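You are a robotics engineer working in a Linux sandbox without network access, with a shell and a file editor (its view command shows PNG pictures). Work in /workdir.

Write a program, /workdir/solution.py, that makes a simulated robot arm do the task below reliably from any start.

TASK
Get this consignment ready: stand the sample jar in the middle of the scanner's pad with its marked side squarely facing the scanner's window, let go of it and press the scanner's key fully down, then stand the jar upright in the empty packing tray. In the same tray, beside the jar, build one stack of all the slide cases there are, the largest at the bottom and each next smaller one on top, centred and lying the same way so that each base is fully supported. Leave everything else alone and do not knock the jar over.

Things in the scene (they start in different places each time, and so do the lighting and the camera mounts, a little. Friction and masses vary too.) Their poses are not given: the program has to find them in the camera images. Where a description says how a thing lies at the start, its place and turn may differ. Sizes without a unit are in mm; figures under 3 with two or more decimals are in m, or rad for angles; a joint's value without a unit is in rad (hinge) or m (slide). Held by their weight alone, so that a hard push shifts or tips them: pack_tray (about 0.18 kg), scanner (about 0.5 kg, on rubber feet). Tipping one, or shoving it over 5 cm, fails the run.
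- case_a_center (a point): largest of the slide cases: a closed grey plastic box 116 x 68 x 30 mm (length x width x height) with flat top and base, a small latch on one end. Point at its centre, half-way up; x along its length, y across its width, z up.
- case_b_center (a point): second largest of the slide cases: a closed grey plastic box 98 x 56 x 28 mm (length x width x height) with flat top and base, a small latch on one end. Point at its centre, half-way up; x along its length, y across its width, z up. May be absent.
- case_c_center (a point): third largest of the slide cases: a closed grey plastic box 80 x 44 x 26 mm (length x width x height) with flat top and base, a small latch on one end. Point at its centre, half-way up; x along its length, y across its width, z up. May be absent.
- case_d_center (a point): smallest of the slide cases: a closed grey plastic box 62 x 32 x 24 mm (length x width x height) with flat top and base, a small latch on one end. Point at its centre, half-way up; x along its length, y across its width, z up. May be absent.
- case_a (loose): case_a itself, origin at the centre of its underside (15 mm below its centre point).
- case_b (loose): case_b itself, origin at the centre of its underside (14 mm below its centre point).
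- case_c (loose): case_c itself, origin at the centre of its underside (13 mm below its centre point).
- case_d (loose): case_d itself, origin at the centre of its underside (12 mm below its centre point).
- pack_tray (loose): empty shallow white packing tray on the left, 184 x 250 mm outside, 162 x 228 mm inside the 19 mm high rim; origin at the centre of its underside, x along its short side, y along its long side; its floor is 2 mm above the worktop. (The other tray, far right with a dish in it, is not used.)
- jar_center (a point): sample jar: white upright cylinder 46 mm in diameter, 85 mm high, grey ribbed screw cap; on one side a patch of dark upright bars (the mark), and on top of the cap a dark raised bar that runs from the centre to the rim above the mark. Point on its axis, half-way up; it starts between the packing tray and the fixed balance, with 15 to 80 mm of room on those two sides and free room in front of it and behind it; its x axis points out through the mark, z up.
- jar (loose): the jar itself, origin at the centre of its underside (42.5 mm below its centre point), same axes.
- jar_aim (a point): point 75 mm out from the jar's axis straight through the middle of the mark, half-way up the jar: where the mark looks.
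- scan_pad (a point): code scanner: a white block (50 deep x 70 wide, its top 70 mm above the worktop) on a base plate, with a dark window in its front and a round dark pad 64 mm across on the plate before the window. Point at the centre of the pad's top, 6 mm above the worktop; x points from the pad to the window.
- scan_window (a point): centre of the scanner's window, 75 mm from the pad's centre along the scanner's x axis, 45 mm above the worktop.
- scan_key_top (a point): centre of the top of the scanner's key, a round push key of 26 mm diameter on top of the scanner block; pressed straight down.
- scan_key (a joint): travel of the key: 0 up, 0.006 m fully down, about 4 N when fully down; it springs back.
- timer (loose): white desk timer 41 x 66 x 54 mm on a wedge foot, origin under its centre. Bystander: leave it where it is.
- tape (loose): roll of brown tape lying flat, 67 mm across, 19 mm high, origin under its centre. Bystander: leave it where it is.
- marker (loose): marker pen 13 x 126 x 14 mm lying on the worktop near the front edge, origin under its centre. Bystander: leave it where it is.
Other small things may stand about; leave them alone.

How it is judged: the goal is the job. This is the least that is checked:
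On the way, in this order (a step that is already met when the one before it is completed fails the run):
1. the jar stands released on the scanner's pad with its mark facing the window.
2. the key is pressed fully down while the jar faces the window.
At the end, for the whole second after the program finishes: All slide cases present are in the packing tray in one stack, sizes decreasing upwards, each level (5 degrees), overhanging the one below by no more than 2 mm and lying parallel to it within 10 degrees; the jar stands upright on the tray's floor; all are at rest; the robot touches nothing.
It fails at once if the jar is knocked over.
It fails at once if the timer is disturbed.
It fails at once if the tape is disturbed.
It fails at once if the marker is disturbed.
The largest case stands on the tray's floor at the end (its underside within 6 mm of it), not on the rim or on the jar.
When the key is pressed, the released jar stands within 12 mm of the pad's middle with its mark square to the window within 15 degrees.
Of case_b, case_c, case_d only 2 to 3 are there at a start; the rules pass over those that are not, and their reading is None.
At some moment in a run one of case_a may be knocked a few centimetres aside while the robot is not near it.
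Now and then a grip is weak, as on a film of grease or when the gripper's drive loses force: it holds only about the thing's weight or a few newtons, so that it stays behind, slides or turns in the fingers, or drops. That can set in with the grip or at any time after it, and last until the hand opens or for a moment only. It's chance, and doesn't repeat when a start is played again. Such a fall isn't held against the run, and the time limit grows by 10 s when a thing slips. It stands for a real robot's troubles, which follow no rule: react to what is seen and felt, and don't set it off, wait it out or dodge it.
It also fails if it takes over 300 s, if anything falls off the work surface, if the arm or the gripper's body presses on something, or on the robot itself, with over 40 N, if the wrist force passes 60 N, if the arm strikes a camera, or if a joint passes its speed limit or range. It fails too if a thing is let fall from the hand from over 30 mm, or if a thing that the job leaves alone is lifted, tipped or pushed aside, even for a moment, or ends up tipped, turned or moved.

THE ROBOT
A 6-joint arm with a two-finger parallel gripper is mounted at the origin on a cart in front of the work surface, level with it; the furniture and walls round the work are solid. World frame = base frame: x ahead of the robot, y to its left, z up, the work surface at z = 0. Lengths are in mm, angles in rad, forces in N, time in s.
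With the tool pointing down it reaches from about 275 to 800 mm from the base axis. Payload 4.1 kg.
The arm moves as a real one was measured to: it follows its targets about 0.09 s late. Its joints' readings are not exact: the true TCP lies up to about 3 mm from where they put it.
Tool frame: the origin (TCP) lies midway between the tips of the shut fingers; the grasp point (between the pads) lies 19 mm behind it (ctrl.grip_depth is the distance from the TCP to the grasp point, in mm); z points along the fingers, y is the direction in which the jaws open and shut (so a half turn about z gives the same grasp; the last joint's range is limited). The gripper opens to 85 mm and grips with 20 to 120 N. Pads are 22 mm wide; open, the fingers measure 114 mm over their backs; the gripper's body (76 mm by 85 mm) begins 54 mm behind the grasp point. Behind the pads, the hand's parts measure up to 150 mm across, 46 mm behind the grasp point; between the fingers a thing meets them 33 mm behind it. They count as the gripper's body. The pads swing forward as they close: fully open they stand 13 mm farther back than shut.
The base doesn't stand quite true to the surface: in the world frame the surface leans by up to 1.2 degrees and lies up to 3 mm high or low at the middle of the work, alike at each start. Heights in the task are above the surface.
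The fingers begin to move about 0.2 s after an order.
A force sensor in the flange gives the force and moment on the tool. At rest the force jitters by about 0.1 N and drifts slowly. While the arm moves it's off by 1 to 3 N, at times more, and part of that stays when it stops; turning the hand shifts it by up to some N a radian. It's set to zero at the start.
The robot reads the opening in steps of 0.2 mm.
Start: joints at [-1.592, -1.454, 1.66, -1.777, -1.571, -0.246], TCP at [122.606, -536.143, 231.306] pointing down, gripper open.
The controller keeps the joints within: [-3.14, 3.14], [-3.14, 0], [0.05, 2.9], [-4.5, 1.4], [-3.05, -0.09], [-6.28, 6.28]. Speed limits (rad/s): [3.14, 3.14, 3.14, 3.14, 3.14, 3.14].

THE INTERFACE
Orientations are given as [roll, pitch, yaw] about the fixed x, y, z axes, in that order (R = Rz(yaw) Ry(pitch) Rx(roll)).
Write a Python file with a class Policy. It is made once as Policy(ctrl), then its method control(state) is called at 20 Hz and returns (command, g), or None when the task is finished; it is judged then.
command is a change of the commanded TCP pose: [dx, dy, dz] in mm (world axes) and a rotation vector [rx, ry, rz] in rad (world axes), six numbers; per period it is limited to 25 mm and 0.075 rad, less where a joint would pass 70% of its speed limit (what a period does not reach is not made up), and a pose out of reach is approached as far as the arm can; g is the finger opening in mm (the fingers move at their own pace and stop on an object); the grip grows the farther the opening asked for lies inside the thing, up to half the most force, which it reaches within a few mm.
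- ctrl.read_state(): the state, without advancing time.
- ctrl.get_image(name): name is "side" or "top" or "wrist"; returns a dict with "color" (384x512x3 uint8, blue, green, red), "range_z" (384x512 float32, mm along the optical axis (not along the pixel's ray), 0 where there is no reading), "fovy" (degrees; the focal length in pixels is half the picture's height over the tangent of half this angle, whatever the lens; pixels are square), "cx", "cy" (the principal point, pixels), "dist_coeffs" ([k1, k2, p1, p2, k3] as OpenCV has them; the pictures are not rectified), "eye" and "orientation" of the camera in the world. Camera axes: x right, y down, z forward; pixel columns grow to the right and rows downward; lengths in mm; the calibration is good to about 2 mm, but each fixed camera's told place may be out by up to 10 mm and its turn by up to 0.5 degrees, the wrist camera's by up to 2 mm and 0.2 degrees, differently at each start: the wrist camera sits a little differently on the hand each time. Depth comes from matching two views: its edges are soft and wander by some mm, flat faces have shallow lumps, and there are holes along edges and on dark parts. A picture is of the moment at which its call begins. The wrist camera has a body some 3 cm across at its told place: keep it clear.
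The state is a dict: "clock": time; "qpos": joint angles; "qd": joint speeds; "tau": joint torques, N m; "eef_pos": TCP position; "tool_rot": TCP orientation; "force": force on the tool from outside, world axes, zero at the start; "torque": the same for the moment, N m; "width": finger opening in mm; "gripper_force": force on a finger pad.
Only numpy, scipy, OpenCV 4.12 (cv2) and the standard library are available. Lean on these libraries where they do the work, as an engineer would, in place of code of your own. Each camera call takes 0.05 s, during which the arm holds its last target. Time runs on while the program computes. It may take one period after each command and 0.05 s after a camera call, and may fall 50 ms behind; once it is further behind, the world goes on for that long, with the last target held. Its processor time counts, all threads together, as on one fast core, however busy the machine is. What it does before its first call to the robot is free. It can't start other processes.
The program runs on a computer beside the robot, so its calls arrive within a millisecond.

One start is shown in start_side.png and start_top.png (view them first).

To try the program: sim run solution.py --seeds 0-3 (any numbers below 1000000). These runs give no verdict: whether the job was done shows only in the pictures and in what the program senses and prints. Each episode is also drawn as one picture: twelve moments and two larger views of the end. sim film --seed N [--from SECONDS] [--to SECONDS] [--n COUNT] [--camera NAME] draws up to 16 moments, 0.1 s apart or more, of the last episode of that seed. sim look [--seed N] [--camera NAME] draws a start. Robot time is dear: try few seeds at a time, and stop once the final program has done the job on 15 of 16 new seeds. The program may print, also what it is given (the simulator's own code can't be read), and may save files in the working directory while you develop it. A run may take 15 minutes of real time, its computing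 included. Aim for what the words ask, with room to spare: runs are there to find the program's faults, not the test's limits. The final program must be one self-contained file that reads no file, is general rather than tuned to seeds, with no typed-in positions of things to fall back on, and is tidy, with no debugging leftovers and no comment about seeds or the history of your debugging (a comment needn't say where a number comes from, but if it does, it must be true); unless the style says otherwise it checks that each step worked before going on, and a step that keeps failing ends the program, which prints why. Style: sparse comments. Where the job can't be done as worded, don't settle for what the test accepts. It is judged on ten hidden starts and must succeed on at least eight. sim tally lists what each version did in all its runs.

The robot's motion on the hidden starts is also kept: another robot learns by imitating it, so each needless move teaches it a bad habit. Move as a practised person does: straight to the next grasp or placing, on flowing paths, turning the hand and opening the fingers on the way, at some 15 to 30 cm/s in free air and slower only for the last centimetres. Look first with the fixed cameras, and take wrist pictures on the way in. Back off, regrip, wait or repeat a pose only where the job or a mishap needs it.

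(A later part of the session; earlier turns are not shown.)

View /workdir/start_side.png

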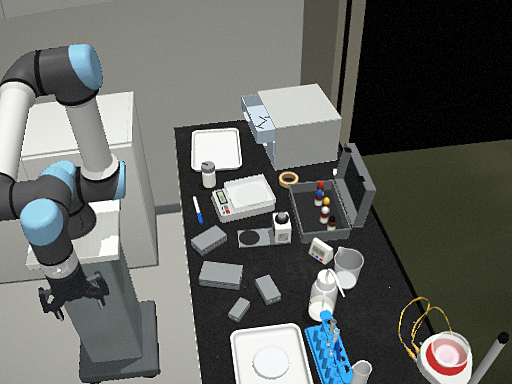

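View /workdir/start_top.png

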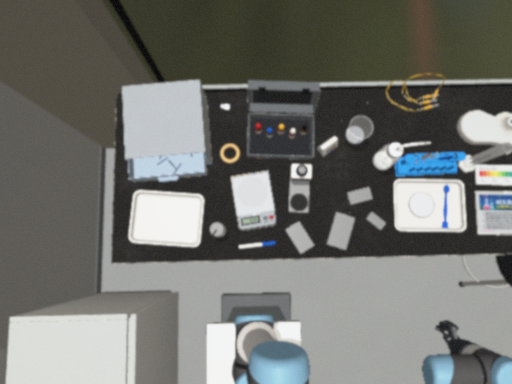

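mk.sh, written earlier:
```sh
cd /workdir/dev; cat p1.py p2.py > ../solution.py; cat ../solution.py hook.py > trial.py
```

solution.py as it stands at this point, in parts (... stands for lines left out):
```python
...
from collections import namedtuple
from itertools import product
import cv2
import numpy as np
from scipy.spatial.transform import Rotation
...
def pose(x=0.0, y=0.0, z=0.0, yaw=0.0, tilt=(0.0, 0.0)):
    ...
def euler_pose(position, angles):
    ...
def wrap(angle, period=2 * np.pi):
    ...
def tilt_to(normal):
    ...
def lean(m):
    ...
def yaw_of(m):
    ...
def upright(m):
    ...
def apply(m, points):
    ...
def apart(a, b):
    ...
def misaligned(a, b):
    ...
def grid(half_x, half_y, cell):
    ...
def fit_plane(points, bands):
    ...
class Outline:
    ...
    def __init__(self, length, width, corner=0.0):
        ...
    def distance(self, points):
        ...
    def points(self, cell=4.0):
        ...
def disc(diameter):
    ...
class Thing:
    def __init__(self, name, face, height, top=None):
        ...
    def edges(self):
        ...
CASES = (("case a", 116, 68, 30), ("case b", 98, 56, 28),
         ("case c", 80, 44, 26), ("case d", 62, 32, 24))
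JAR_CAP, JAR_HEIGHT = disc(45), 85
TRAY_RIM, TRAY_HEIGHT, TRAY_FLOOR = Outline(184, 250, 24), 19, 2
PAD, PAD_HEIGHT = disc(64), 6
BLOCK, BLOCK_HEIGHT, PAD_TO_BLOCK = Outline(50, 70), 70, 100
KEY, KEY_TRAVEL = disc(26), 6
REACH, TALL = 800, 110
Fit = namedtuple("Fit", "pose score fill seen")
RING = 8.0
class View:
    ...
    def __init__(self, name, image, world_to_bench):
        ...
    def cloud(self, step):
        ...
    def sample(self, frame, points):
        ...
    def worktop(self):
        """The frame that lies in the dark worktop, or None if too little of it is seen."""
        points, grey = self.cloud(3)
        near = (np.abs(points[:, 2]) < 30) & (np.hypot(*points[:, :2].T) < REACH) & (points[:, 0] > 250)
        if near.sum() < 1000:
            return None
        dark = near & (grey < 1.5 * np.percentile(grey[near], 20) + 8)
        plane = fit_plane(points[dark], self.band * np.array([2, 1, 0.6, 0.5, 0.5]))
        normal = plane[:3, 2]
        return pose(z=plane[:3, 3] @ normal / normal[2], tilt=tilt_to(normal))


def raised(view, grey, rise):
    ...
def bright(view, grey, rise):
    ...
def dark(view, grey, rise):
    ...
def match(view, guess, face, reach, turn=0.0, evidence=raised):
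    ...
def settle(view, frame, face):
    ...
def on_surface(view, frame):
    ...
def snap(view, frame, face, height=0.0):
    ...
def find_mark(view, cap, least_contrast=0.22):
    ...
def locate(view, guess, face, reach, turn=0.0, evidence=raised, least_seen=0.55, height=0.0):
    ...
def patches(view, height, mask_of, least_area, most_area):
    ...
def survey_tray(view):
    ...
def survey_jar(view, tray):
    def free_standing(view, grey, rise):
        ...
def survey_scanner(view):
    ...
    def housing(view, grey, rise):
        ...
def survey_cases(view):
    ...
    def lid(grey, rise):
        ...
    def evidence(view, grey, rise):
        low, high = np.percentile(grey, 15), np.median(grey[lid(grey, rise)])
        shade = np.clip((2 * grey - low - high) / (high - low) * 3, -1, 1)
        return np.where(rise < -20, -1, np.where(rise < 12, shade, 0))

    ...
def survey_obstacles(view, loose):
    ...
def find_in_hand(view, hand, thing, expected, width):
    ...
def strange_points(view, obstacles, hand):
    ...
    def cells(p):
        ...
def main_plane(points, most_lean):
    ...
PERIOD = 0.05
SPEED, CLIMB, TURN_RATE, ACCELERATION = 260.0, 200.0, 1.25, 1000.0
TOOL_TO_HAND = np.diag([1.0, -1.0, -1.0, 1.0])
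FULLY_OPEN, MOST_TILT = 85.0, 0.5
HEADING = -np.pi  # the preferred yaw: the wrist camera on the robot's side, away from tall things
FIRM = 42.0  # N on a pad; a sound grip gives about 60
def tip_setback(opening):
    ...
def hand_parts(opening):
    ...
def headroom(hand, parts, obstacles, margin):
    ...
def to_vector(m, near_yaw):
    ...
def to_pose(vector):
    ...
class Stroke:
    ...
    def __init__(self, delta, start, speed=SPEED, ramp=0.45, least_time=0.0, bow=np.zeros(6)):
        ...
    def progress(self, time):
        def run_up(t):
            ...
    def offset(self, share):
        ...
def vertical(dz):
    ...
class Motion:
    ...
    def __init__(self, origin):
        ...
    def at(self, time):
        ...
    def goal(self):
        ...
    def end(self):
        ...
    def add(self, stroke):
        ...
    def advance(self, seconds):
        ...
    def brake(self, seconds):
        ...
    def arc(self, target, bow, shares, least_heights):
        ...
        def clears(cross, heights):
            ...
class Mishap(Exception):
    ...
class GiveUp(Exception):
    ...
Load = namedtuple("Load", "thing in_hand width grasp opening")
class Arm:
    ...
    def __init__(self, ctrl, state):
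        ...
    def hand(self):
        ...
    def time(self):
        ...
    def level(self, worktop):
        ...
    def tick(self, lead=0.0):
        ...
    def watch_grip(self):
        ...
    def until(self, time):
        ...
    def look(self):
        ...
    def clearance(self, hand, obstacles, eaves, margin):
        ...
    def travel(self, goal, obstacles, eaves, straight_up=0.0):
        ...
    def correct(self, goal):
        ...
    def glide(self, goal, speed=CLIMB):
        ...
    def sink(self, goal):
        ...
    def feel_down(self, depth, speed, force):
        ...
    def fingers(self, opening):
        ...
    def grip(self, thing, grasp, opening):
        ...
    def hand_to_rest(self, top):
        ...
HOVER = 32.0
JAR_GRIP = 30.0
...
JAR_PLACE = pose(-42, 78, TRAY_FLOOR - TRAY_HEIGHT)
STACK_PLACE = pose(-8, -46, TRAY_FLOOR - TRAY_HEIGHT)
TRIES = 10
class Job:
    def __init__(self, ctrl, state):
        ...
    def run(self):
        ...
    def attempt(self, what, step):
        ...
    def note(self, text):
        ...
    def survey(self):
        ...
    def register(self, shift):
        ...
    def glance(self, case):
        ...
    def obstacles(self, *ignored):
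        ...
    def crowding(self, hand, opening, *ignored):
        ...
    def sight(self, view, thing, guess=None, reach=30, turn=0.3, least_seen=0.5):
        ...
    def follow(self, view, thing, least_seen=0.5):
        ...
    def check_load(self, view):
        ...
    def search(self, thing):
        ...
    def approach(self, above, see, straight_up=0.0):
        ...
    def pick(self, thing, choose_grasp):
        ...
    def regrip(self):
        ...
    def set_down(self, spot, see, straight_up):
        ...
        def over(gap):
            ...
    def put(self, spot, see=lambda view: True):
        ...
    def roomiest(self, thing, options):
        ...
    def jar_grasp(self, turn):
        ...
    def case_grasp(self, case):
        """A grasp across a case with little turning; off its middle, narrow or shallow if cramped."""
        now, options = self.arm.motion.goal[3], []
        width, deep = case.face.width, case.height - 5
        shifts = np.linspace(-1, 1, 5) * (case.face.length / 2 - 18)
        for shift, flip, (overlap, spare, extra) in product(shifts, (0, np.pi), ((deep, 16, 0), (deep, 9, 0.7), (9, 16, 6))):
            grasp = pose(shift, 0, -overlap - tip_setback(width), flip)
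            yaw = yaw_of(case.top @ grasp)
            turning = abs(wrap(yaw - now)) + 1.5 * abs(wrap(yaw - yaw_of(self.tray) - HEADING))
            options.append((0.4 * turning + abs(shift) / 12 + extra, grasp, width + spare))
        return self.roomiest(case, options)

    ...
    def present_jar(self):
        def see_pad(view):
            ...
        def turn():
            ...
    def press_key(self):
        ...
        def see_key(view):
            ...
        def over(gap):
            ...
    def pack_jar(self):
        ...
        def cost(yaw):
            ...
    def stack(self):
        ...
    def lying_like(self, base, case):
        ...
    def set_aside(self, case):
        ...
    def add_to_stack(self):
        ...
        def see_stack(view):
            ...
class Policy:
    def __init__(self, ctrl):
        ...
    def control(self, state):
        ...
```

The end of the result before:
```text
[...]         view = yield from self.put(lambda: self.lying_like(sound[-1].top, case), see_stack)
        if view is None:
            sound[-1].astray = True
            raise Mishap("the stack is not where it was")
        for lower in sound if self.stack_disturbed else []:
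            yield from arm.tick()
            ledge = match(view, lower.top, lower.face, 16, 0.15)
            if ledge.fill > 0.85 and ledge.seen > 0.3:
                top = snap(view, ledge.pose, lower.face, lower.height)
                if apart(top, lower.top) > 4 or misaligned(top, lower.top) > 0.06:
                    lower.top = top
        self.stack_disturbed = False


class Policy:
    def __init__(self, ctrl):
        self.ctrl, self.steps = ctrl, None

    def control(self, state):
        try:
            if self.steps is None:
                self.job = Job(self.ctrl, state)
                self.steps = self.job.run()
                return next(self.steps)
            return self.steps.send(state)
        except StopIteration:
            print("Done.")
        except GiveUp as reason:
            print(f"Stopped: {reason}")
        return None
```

```bash
cd /workdir && cat dev/ed.py dev/mk.sh && cat dev/ends.py && cat dev/q.py && cat dev/hook.py
python3 - <<'E'
import sys; sys.path.insert(0,'dev')
from ed import F
f=F('dev/p1.py')
f.rep("""        dark = near & (grey < 1.5 * np.percentile(grey[near], 20) + 8)
        plane = fit_plane(points[dark], self.band""","""        bare = near & (grey < 1.5 * np.percentile(grey[near], 20) + 8)
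        plane = fit_plane(points[bare], self.band""")
f.rep("""        low, high = np.percentile(grey, 15), np.median(grey[lid(grey, rise)])
        shade = np.clip((2 * grey - low - high) / (high - low) * 3, -1, 1)
""","""        on_lid = lid(grey, rise)
        low, high = np.percentile(grey, 15), np.median(grey[on_lid]) if on_lid.any() else 255
        shade = np.clip((2 * grey - low - high) / max(high - low, 1) * 3, -1, 1)
""")
f.save()
f=F('dev/p2.py')
f.rep("""        for shift, flip, (overlap, spare, extra) in product(shifts, (0, np.pi), ((deep, 16, 0), (deep, 9, 0.7), (9, 16, 6))):
""","""        styles = (deep, 16, 0), (deep, 9, 0.7), (9, 16, 6)
        for shift, flip, (overlap, spare, extra) in product(shifts, (0, np.pi), styles):
""")
f.save()
E
sh dev/mk.sh; awk 'length>120' solution.py; python3 -m pyflakes solution.py 2>&1 | head
```

```bash
cd /workdir && sim tally; python3 dev/ends.py 19 26 34 35 36 37 38 39
```

```text
class F:
    def __init__(s,p): s.p=p; s.s=open(p).read()
    def rep(s,a,b):
        assert s.s.count(a)==1,(s.s.count(a),a)
        s.s=s.s.replace(a,b)
    def cut(s,a,b,new):
        i=s.s.index(a); j=s.s.index(b,i); s.s=s.s[:i]+new+s.s[j:]
    def save(s): open(s.p,'w').write(s.s)
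cd /workdir/dev; cat p1.py p2.py > ../solution.py; cat ../solution.py hook.py > trial.py
import cv2,sys,numpy as np,glob,os
T=[]
for s in sys.argv[1:]:
    f=max(glob.glob('/workdir/pics/film_*_%s.png'%s),key=os.path.getmtime); im=cv2.imread(f)[675:]
    t=np.hstack([cv2.resize(im[:,:600],(480,360)),cv2.resize(im[150:330,690:1050],(600,360))[:, :480]]); cv2.putText(t,s,(5,350),0,1,(0,255,255),2); T.append(t)
if len(T)%2: T.append(T[0]*0)
cv2.imwrite('/tmp/e.png',np.vstack([np.hstack(T[i:i+2]) for i in range(0,len(T),2)]))
from ov import *
import re
TH={n[-1]:Thing(n,Outline(l,w),h) for n,l,w,h in CASES}
for n in sys.argv[1:]:
    log,ims,ev=load(n)
    i=ims[-1]; v=View('wrist',i,i['B']); H=hand(i)
    ks=sorted({l['load'][-1] for l in log if l['load'] and l['load'].startswith('case')},reverse=True)
    t=TH[ks[0]]; top=locate(v,upright(H)@pose(z=-18),t.face,10,.1,height=t.height); out=''
    for up,k in zip(ks,ks[1:]):
        m=match(v,upright(top)@pose(z=-TH[up].height),TH[k].face,8,.06); r=snap(v,m.pose,TH[k].face,TH[k].height)
        e=d(np.linalg.inv(r)@upright(top)); out+=' %s/%s %s'%(up,k,e[[0,1,3]]); top=r
    key=[l for l in log if 'press_key' in l['where']]; kz=[float(x.split('[')[1].split()[2]) for t,m,x in ev if m=='locate' and x.startswith('L26 [')]
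    pad=[np.array(x.split('[')[1].split(']')[0].split(),float) for t,m,x in ev if m=='locate' and x.startswith('L64 [')][-1]
    jar=[np.array(x.split('[')[1].split(']')[0].split(),float) for t,m,x in ev if m=='find_mark' and t<=key[0]['st']['clock'] and '[' in x][-1]
    keyp=[np.array(x.split('[')[1].split(']')[0].split(),float) for t,m,x in ev if m=='locate' and x.startswith('L26 [')][-1]
    hd=np.degrees(np.arctan2(*(keyp-pad)[[1,0]]))
    drift=np.linalg.norm(log[-1]['hand'][:3,3]-log[-1]['tgt'][:3])
    P=np.array([l['hand'][:3,3] for l in log]); T=np.array([l['st']['clock'] for l in log]); sp=np.linalg.norm(np.diff(P,axis=0),axis=1)/np.diff(T)
    print(n,'pad',(jar-pad)[:2],'%.1f'%(jar[3]-hd),'key %.1f F%.0f'%(kz[-1]-min(l['hand'][2,3] for l in key if l['st']['width']<2),max(l['st']['force'][2] for l in key)),'drift %.1f vmax %.0f zmax %.0f gap %.2f'%(drift,sp.max(),P[T>4,2].max(),np.diff(T)[2:].max()),out)


# ---- development recording
import pickle, time as _time, traceback
np.set_printoptions(suppress=True, precision=1, linewidth=200)
def _d(m): return None if m is None else np.r_[m[:3,3],np.degrees([yaw_of(m),lean(m)])]
_ev=[]; _now=[0]
def _wrapf(name, show):
    f=globals()[name]
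    def g(*a,**k):
        t=_time.process_time(); r=f(*a,**k); _ev.append((_now[0],name,show(a,r)+' %.0fms'%(1e3*(_time.process_time()-t)))); return r
    globals()[name]=g
_wrapf('match',lambda a,r:'L%d score %.2f fill %.2f seen %.2f'%(a[2].length,r.score,r.fill,r.seen))
_wrapf('locate',lambda a,r:'L%d %s'%(a[2].length,_d(r)))
_wrapf('find_in_hand',lambda a,r:'%s %s'%(a[2].name,_d(r)))
_wrapf('find_mark',lambda a,r:'%s'%(_d(r)))
class _Ctrl:
    def __init__(s,c): s.c=c; s.ims=[]; s.grip_depth=c.grip_depth
    def read_state(s): return s.c.read_state()
    def get_image(s,n):
        st=s.c.read_state(); im=s.c.get_image(n); arm=s.p.job.arm
        s.ims.append(dict(im,name=n,st=st,B=arm.world_to_bench.copy(),load=arm.load and arm.load.thing.name)); return im
_P=Policy
class Policy(_P):
    def __init__(s,ctrl):
        super().__init__(_Ctrl(ctrl)); s.ctrl.p=s; s.log=[]; s.id=None
    def control(s,st):
        _now[0]=st['clock']; t=_time.process_time()
        try: r=super().control(st)
        except Exception: traceback.print_exc(file=__import__('sys').stdout); r=None
        g=s.steps; stack=[]
        while g is not None and hasattr(g,'gi_yieldfrom'): stack.append(g.gi_code.co_name); g=g.gi_yieldfrom
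        a=s.job.arm
        s.log.append(dict(st=st,cmd=r,where='/'.join(stack[1:-1]),cpu=_time.process_time()-t,hand=a.hand,tgt=a.motion.at(a.time),load=a.load and a.load.thing.name))
        if np.linalg.norm(st['force'])>32 and not s.id:
            s.id=1; print('FORCE',st['clock'],st['force'],s.log[-1]['where'],_d(a.hand))
        if r is None or st['clock']>150:
            s.ctrl.get_image('top'); s.ctrl.get_image('side'); s.ctrl.get_image('wrist')
            name='r%d'%(_time.time_ns()//1000%10**10)
            for i in s.ctrl.ims:
                i['color']=cv2.imencode('.jpg',i['color'],[cv2.IMWRITE_JPEG_QUALITY,95])[1]; i['range_z']=cv2.imencode('.png',np.rint(np.minimum(i['range_z'],6000)*8).astype('u2'))[1]
            pickle.dump((s.log,s.ctrl.ims,_ev),open('/workdir/data/%s.pkl'%name,'wb')); print('REC',name)
            j=s.job
            gf=[(round(l['st']['clock'],2),l['load'],round(l['st']['gripper_force'])) for l in s.log if l['load'] and l['st']['gripper_force']<45]
            if gf: print('weak',len(gf),gf[:4],gf[-1])
            print('tray',_d(j.tray),'pad',[x[:40] for t,n,x in _ev if n=='locate' and x.startswith('L64 [')][-1:],'maxcpu %.0f'%(1e3*max(l['cpu'] for l in s.log[1:])))
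            print(*[t.name[-1]+str(_d(np.linalg.inv(j.tray)@t.top)[:4]) for t in [j.jar]+j.cases])
            return None
        return r
```

```text
version 1, dev/cap.py: 8 runs, on seeds 0-7; peak wrist force 0 N, highest fall 0 mm, largest shift of a thing to be left alone 0 mm
version 2, dev/fly.py: 2 runs, on seeds 0-1; peak wrist force 2 N, highest fall 0 mm, largest shift of a thing to be left alone 0 mm
version 3, dev/cap.py: 16 runs, on seeds 8-23; peak wrist force 0 N, highest fall 0 mm, largest shift of a thing to be left alone 0 mm
version 4, dev/trial.py: 2 runs, on seeds 0-1; peak wrist force 16 N, highest fall 0 mm, largest shift of a thing to be left alone 0 mm
version 5, dev/trial.py: 4 runs, on seeds 0-3; peak wrist force 16 N, highest fall 0 mm, largest shift of a thing to be left alone 0 mm
version 6, dev/trial.py: 8 runs, on seeds 4-11; peak wrist force 18 N, highest fall 0 mm, largest shift of a thing to be left alone 0 mm
version 7, dev/trial.py: 8 runs, on seeds 5-12; peak wrist force 60 N, highest fall 0 mm, largest shift of a thing to be left alone 0 mm
version 8, dev/trial.py: 8 runs, on seeds 5,8,11,13-17; peak wrist force 18 N, highest fall 0 mm, largest shift of a thing to be left alone 0 mm
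version 9, dev/trial.py: 12 runs, on seeds 14,16,18-27; peak wrist force 23 N, highest fall 1 mm, largest shift of a thing to be left alone 0 mm
version 10, dev/trial_drop.py: 4 runs, on seeds 30-33; peak wrist force 28 N, highest fall 82 mm, largest shift of a thing to be left alone 65 mm
version 11, dev/trial.py: 8 runs, on seeds 19,26,34-39; peak wrist force 21 N, highest fall 0 mm, largest shift of a thing to be left alone 0 mm
The program as it stands hasn't run.
```

View /tmp/e.png

```bash
cd /workdir && cat dev/drop.py; ls pics | grep -E '_3[0-3]\.png'; ls -t data | head -20; sim --help
```

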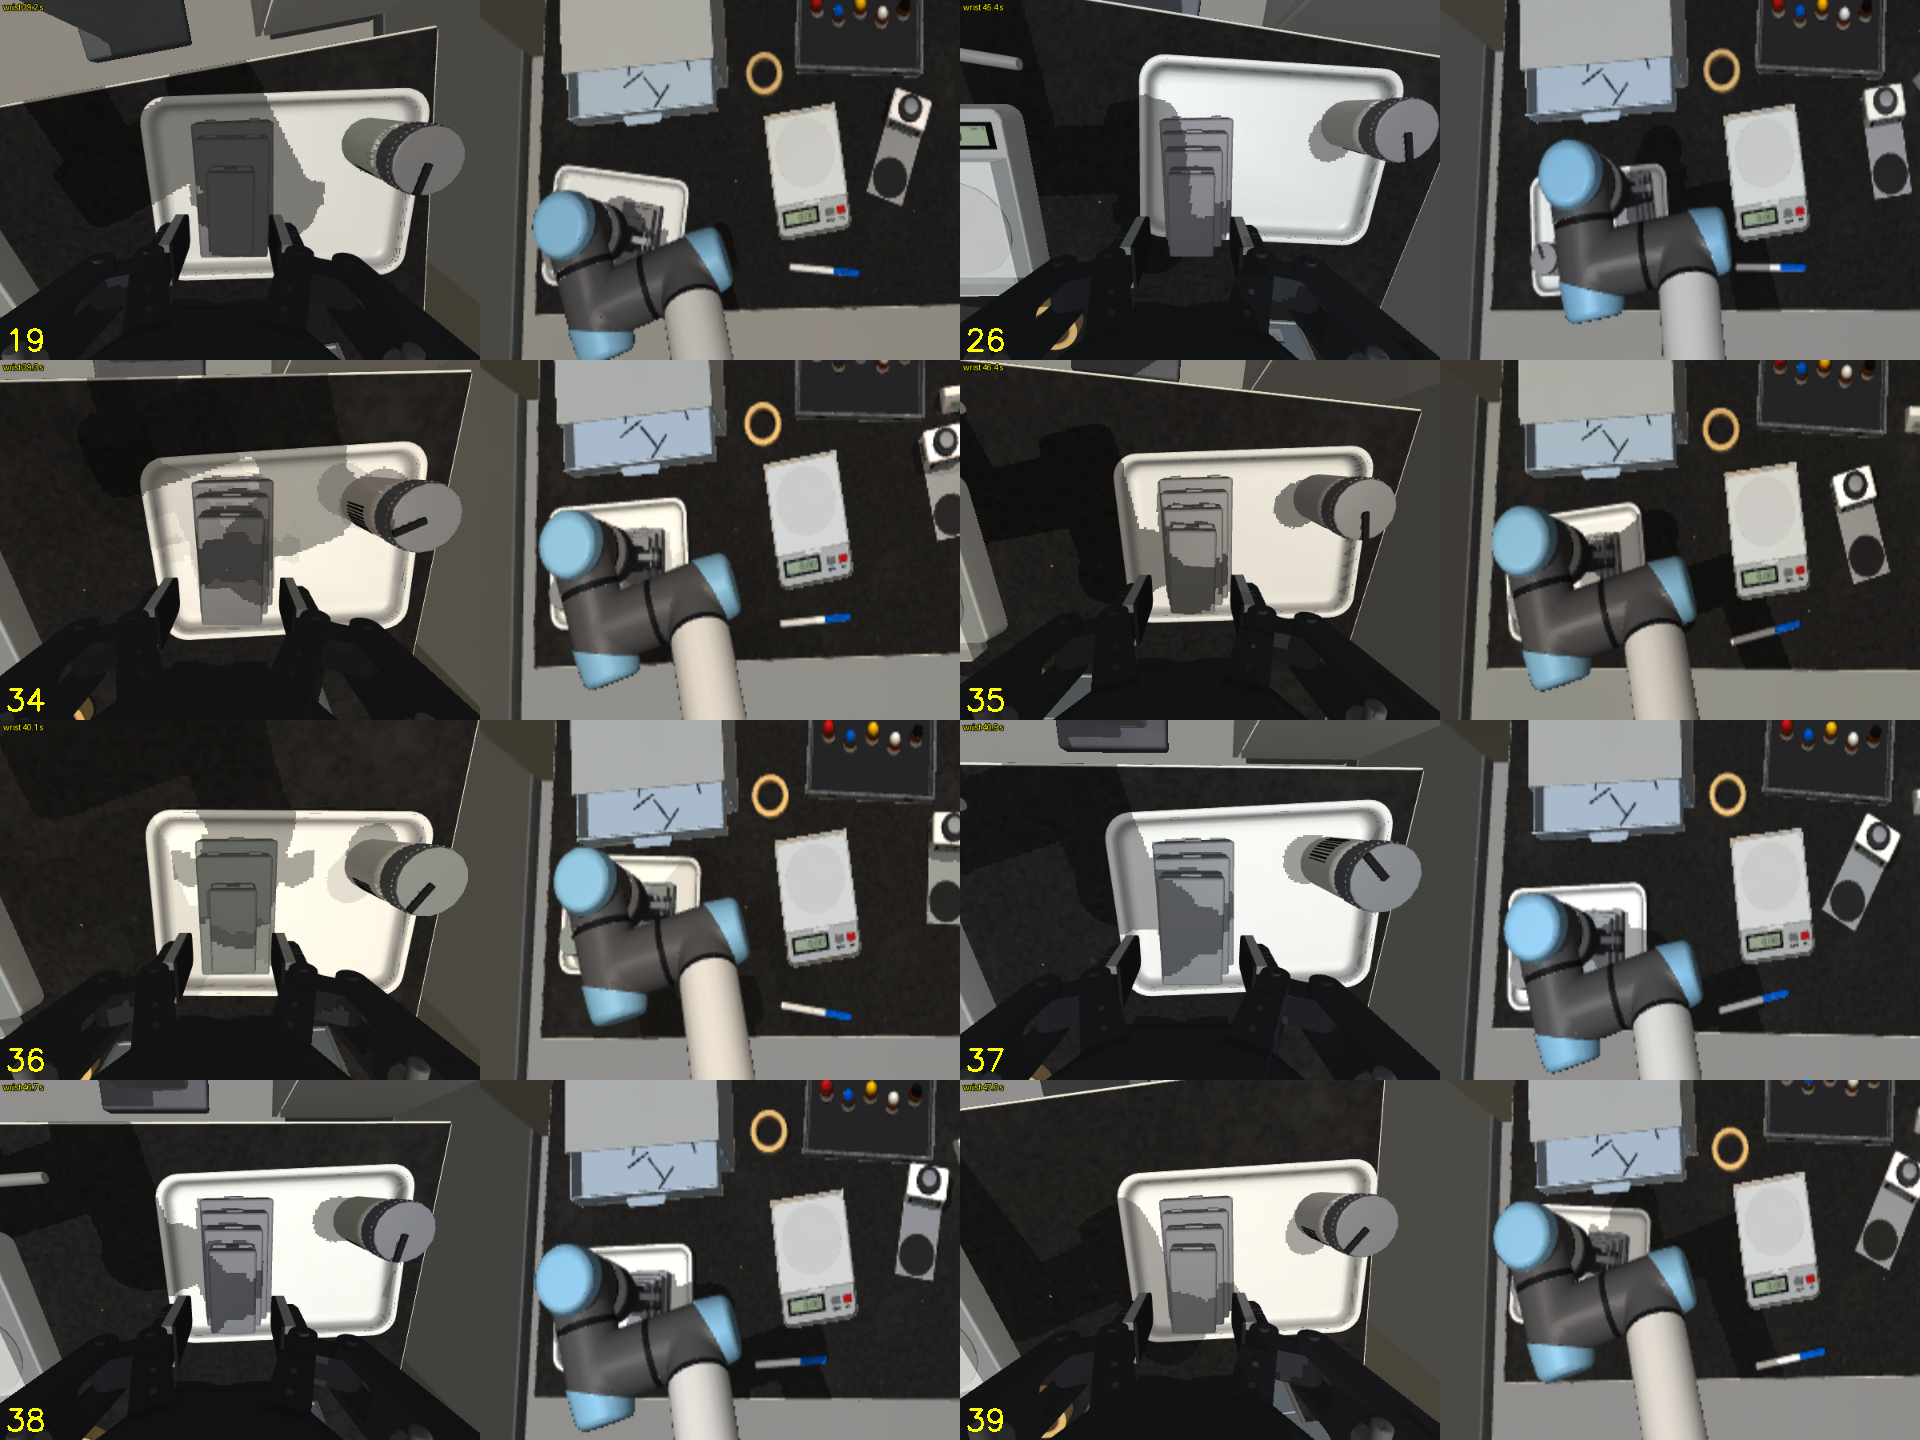

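```text

_Q=Policy
class Policy(_Q):
    """Development only: opens the fingers for a moment in mid-carry to exercise the recovery."""
    def __init__(s,c):
        super().__init__(c); s.left=0; s.plan=None
    def control(s,st):
        r=super().control(st); a=s.job.arm
        if r is None: return r
        if s.plan is None:
            rng=np.random.default_rng(int(abs(s.job.tray[0,3])*1000)); s.plan={s.job.cases[k].name:rng.uniform(-260,200) for k in rng.permutation(len(s.job.cases))[:2]}
        n=a.load and a.load.thing.name
        if n in s.plan and a.hand[1,3]>s.plan[n] and a.hand[2,3]>50:
            del s.plan[n]; s.left=2; s.w=a.load.width+6; print('DROP',n,'%.1f'%st['clock'],_d(a.hand))
        if s.left: s.left-=1; return r[0],s.w
        return r
film_72_30.png
film_72_31.png
film_72_32.png
film_72_33.png
r4567558723.pkl
r4559247598.pkl
r4543743297.pkl
r4542794454.pkl
r4500038831.pkl
r4489343998.pkl
r4481311741.pkl
r4479178368.pkl
r4285293998.pkl
r4259039868.pkl
r4242172929.pkl
r4236642632.pkl
r3974772039.pkl
r3966318973.pkl
r3966289703.pkl
r3926901339.pkl
r3905441711.pkl
r3898413690.pkl
r3885397474.pkl
r3858325555.pkl
usage: sim [-h] {run,look,film,tally} ...

positional arguments:
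  {run,look,film,tally}

options:
  -h, --help            show this help message and exit
```

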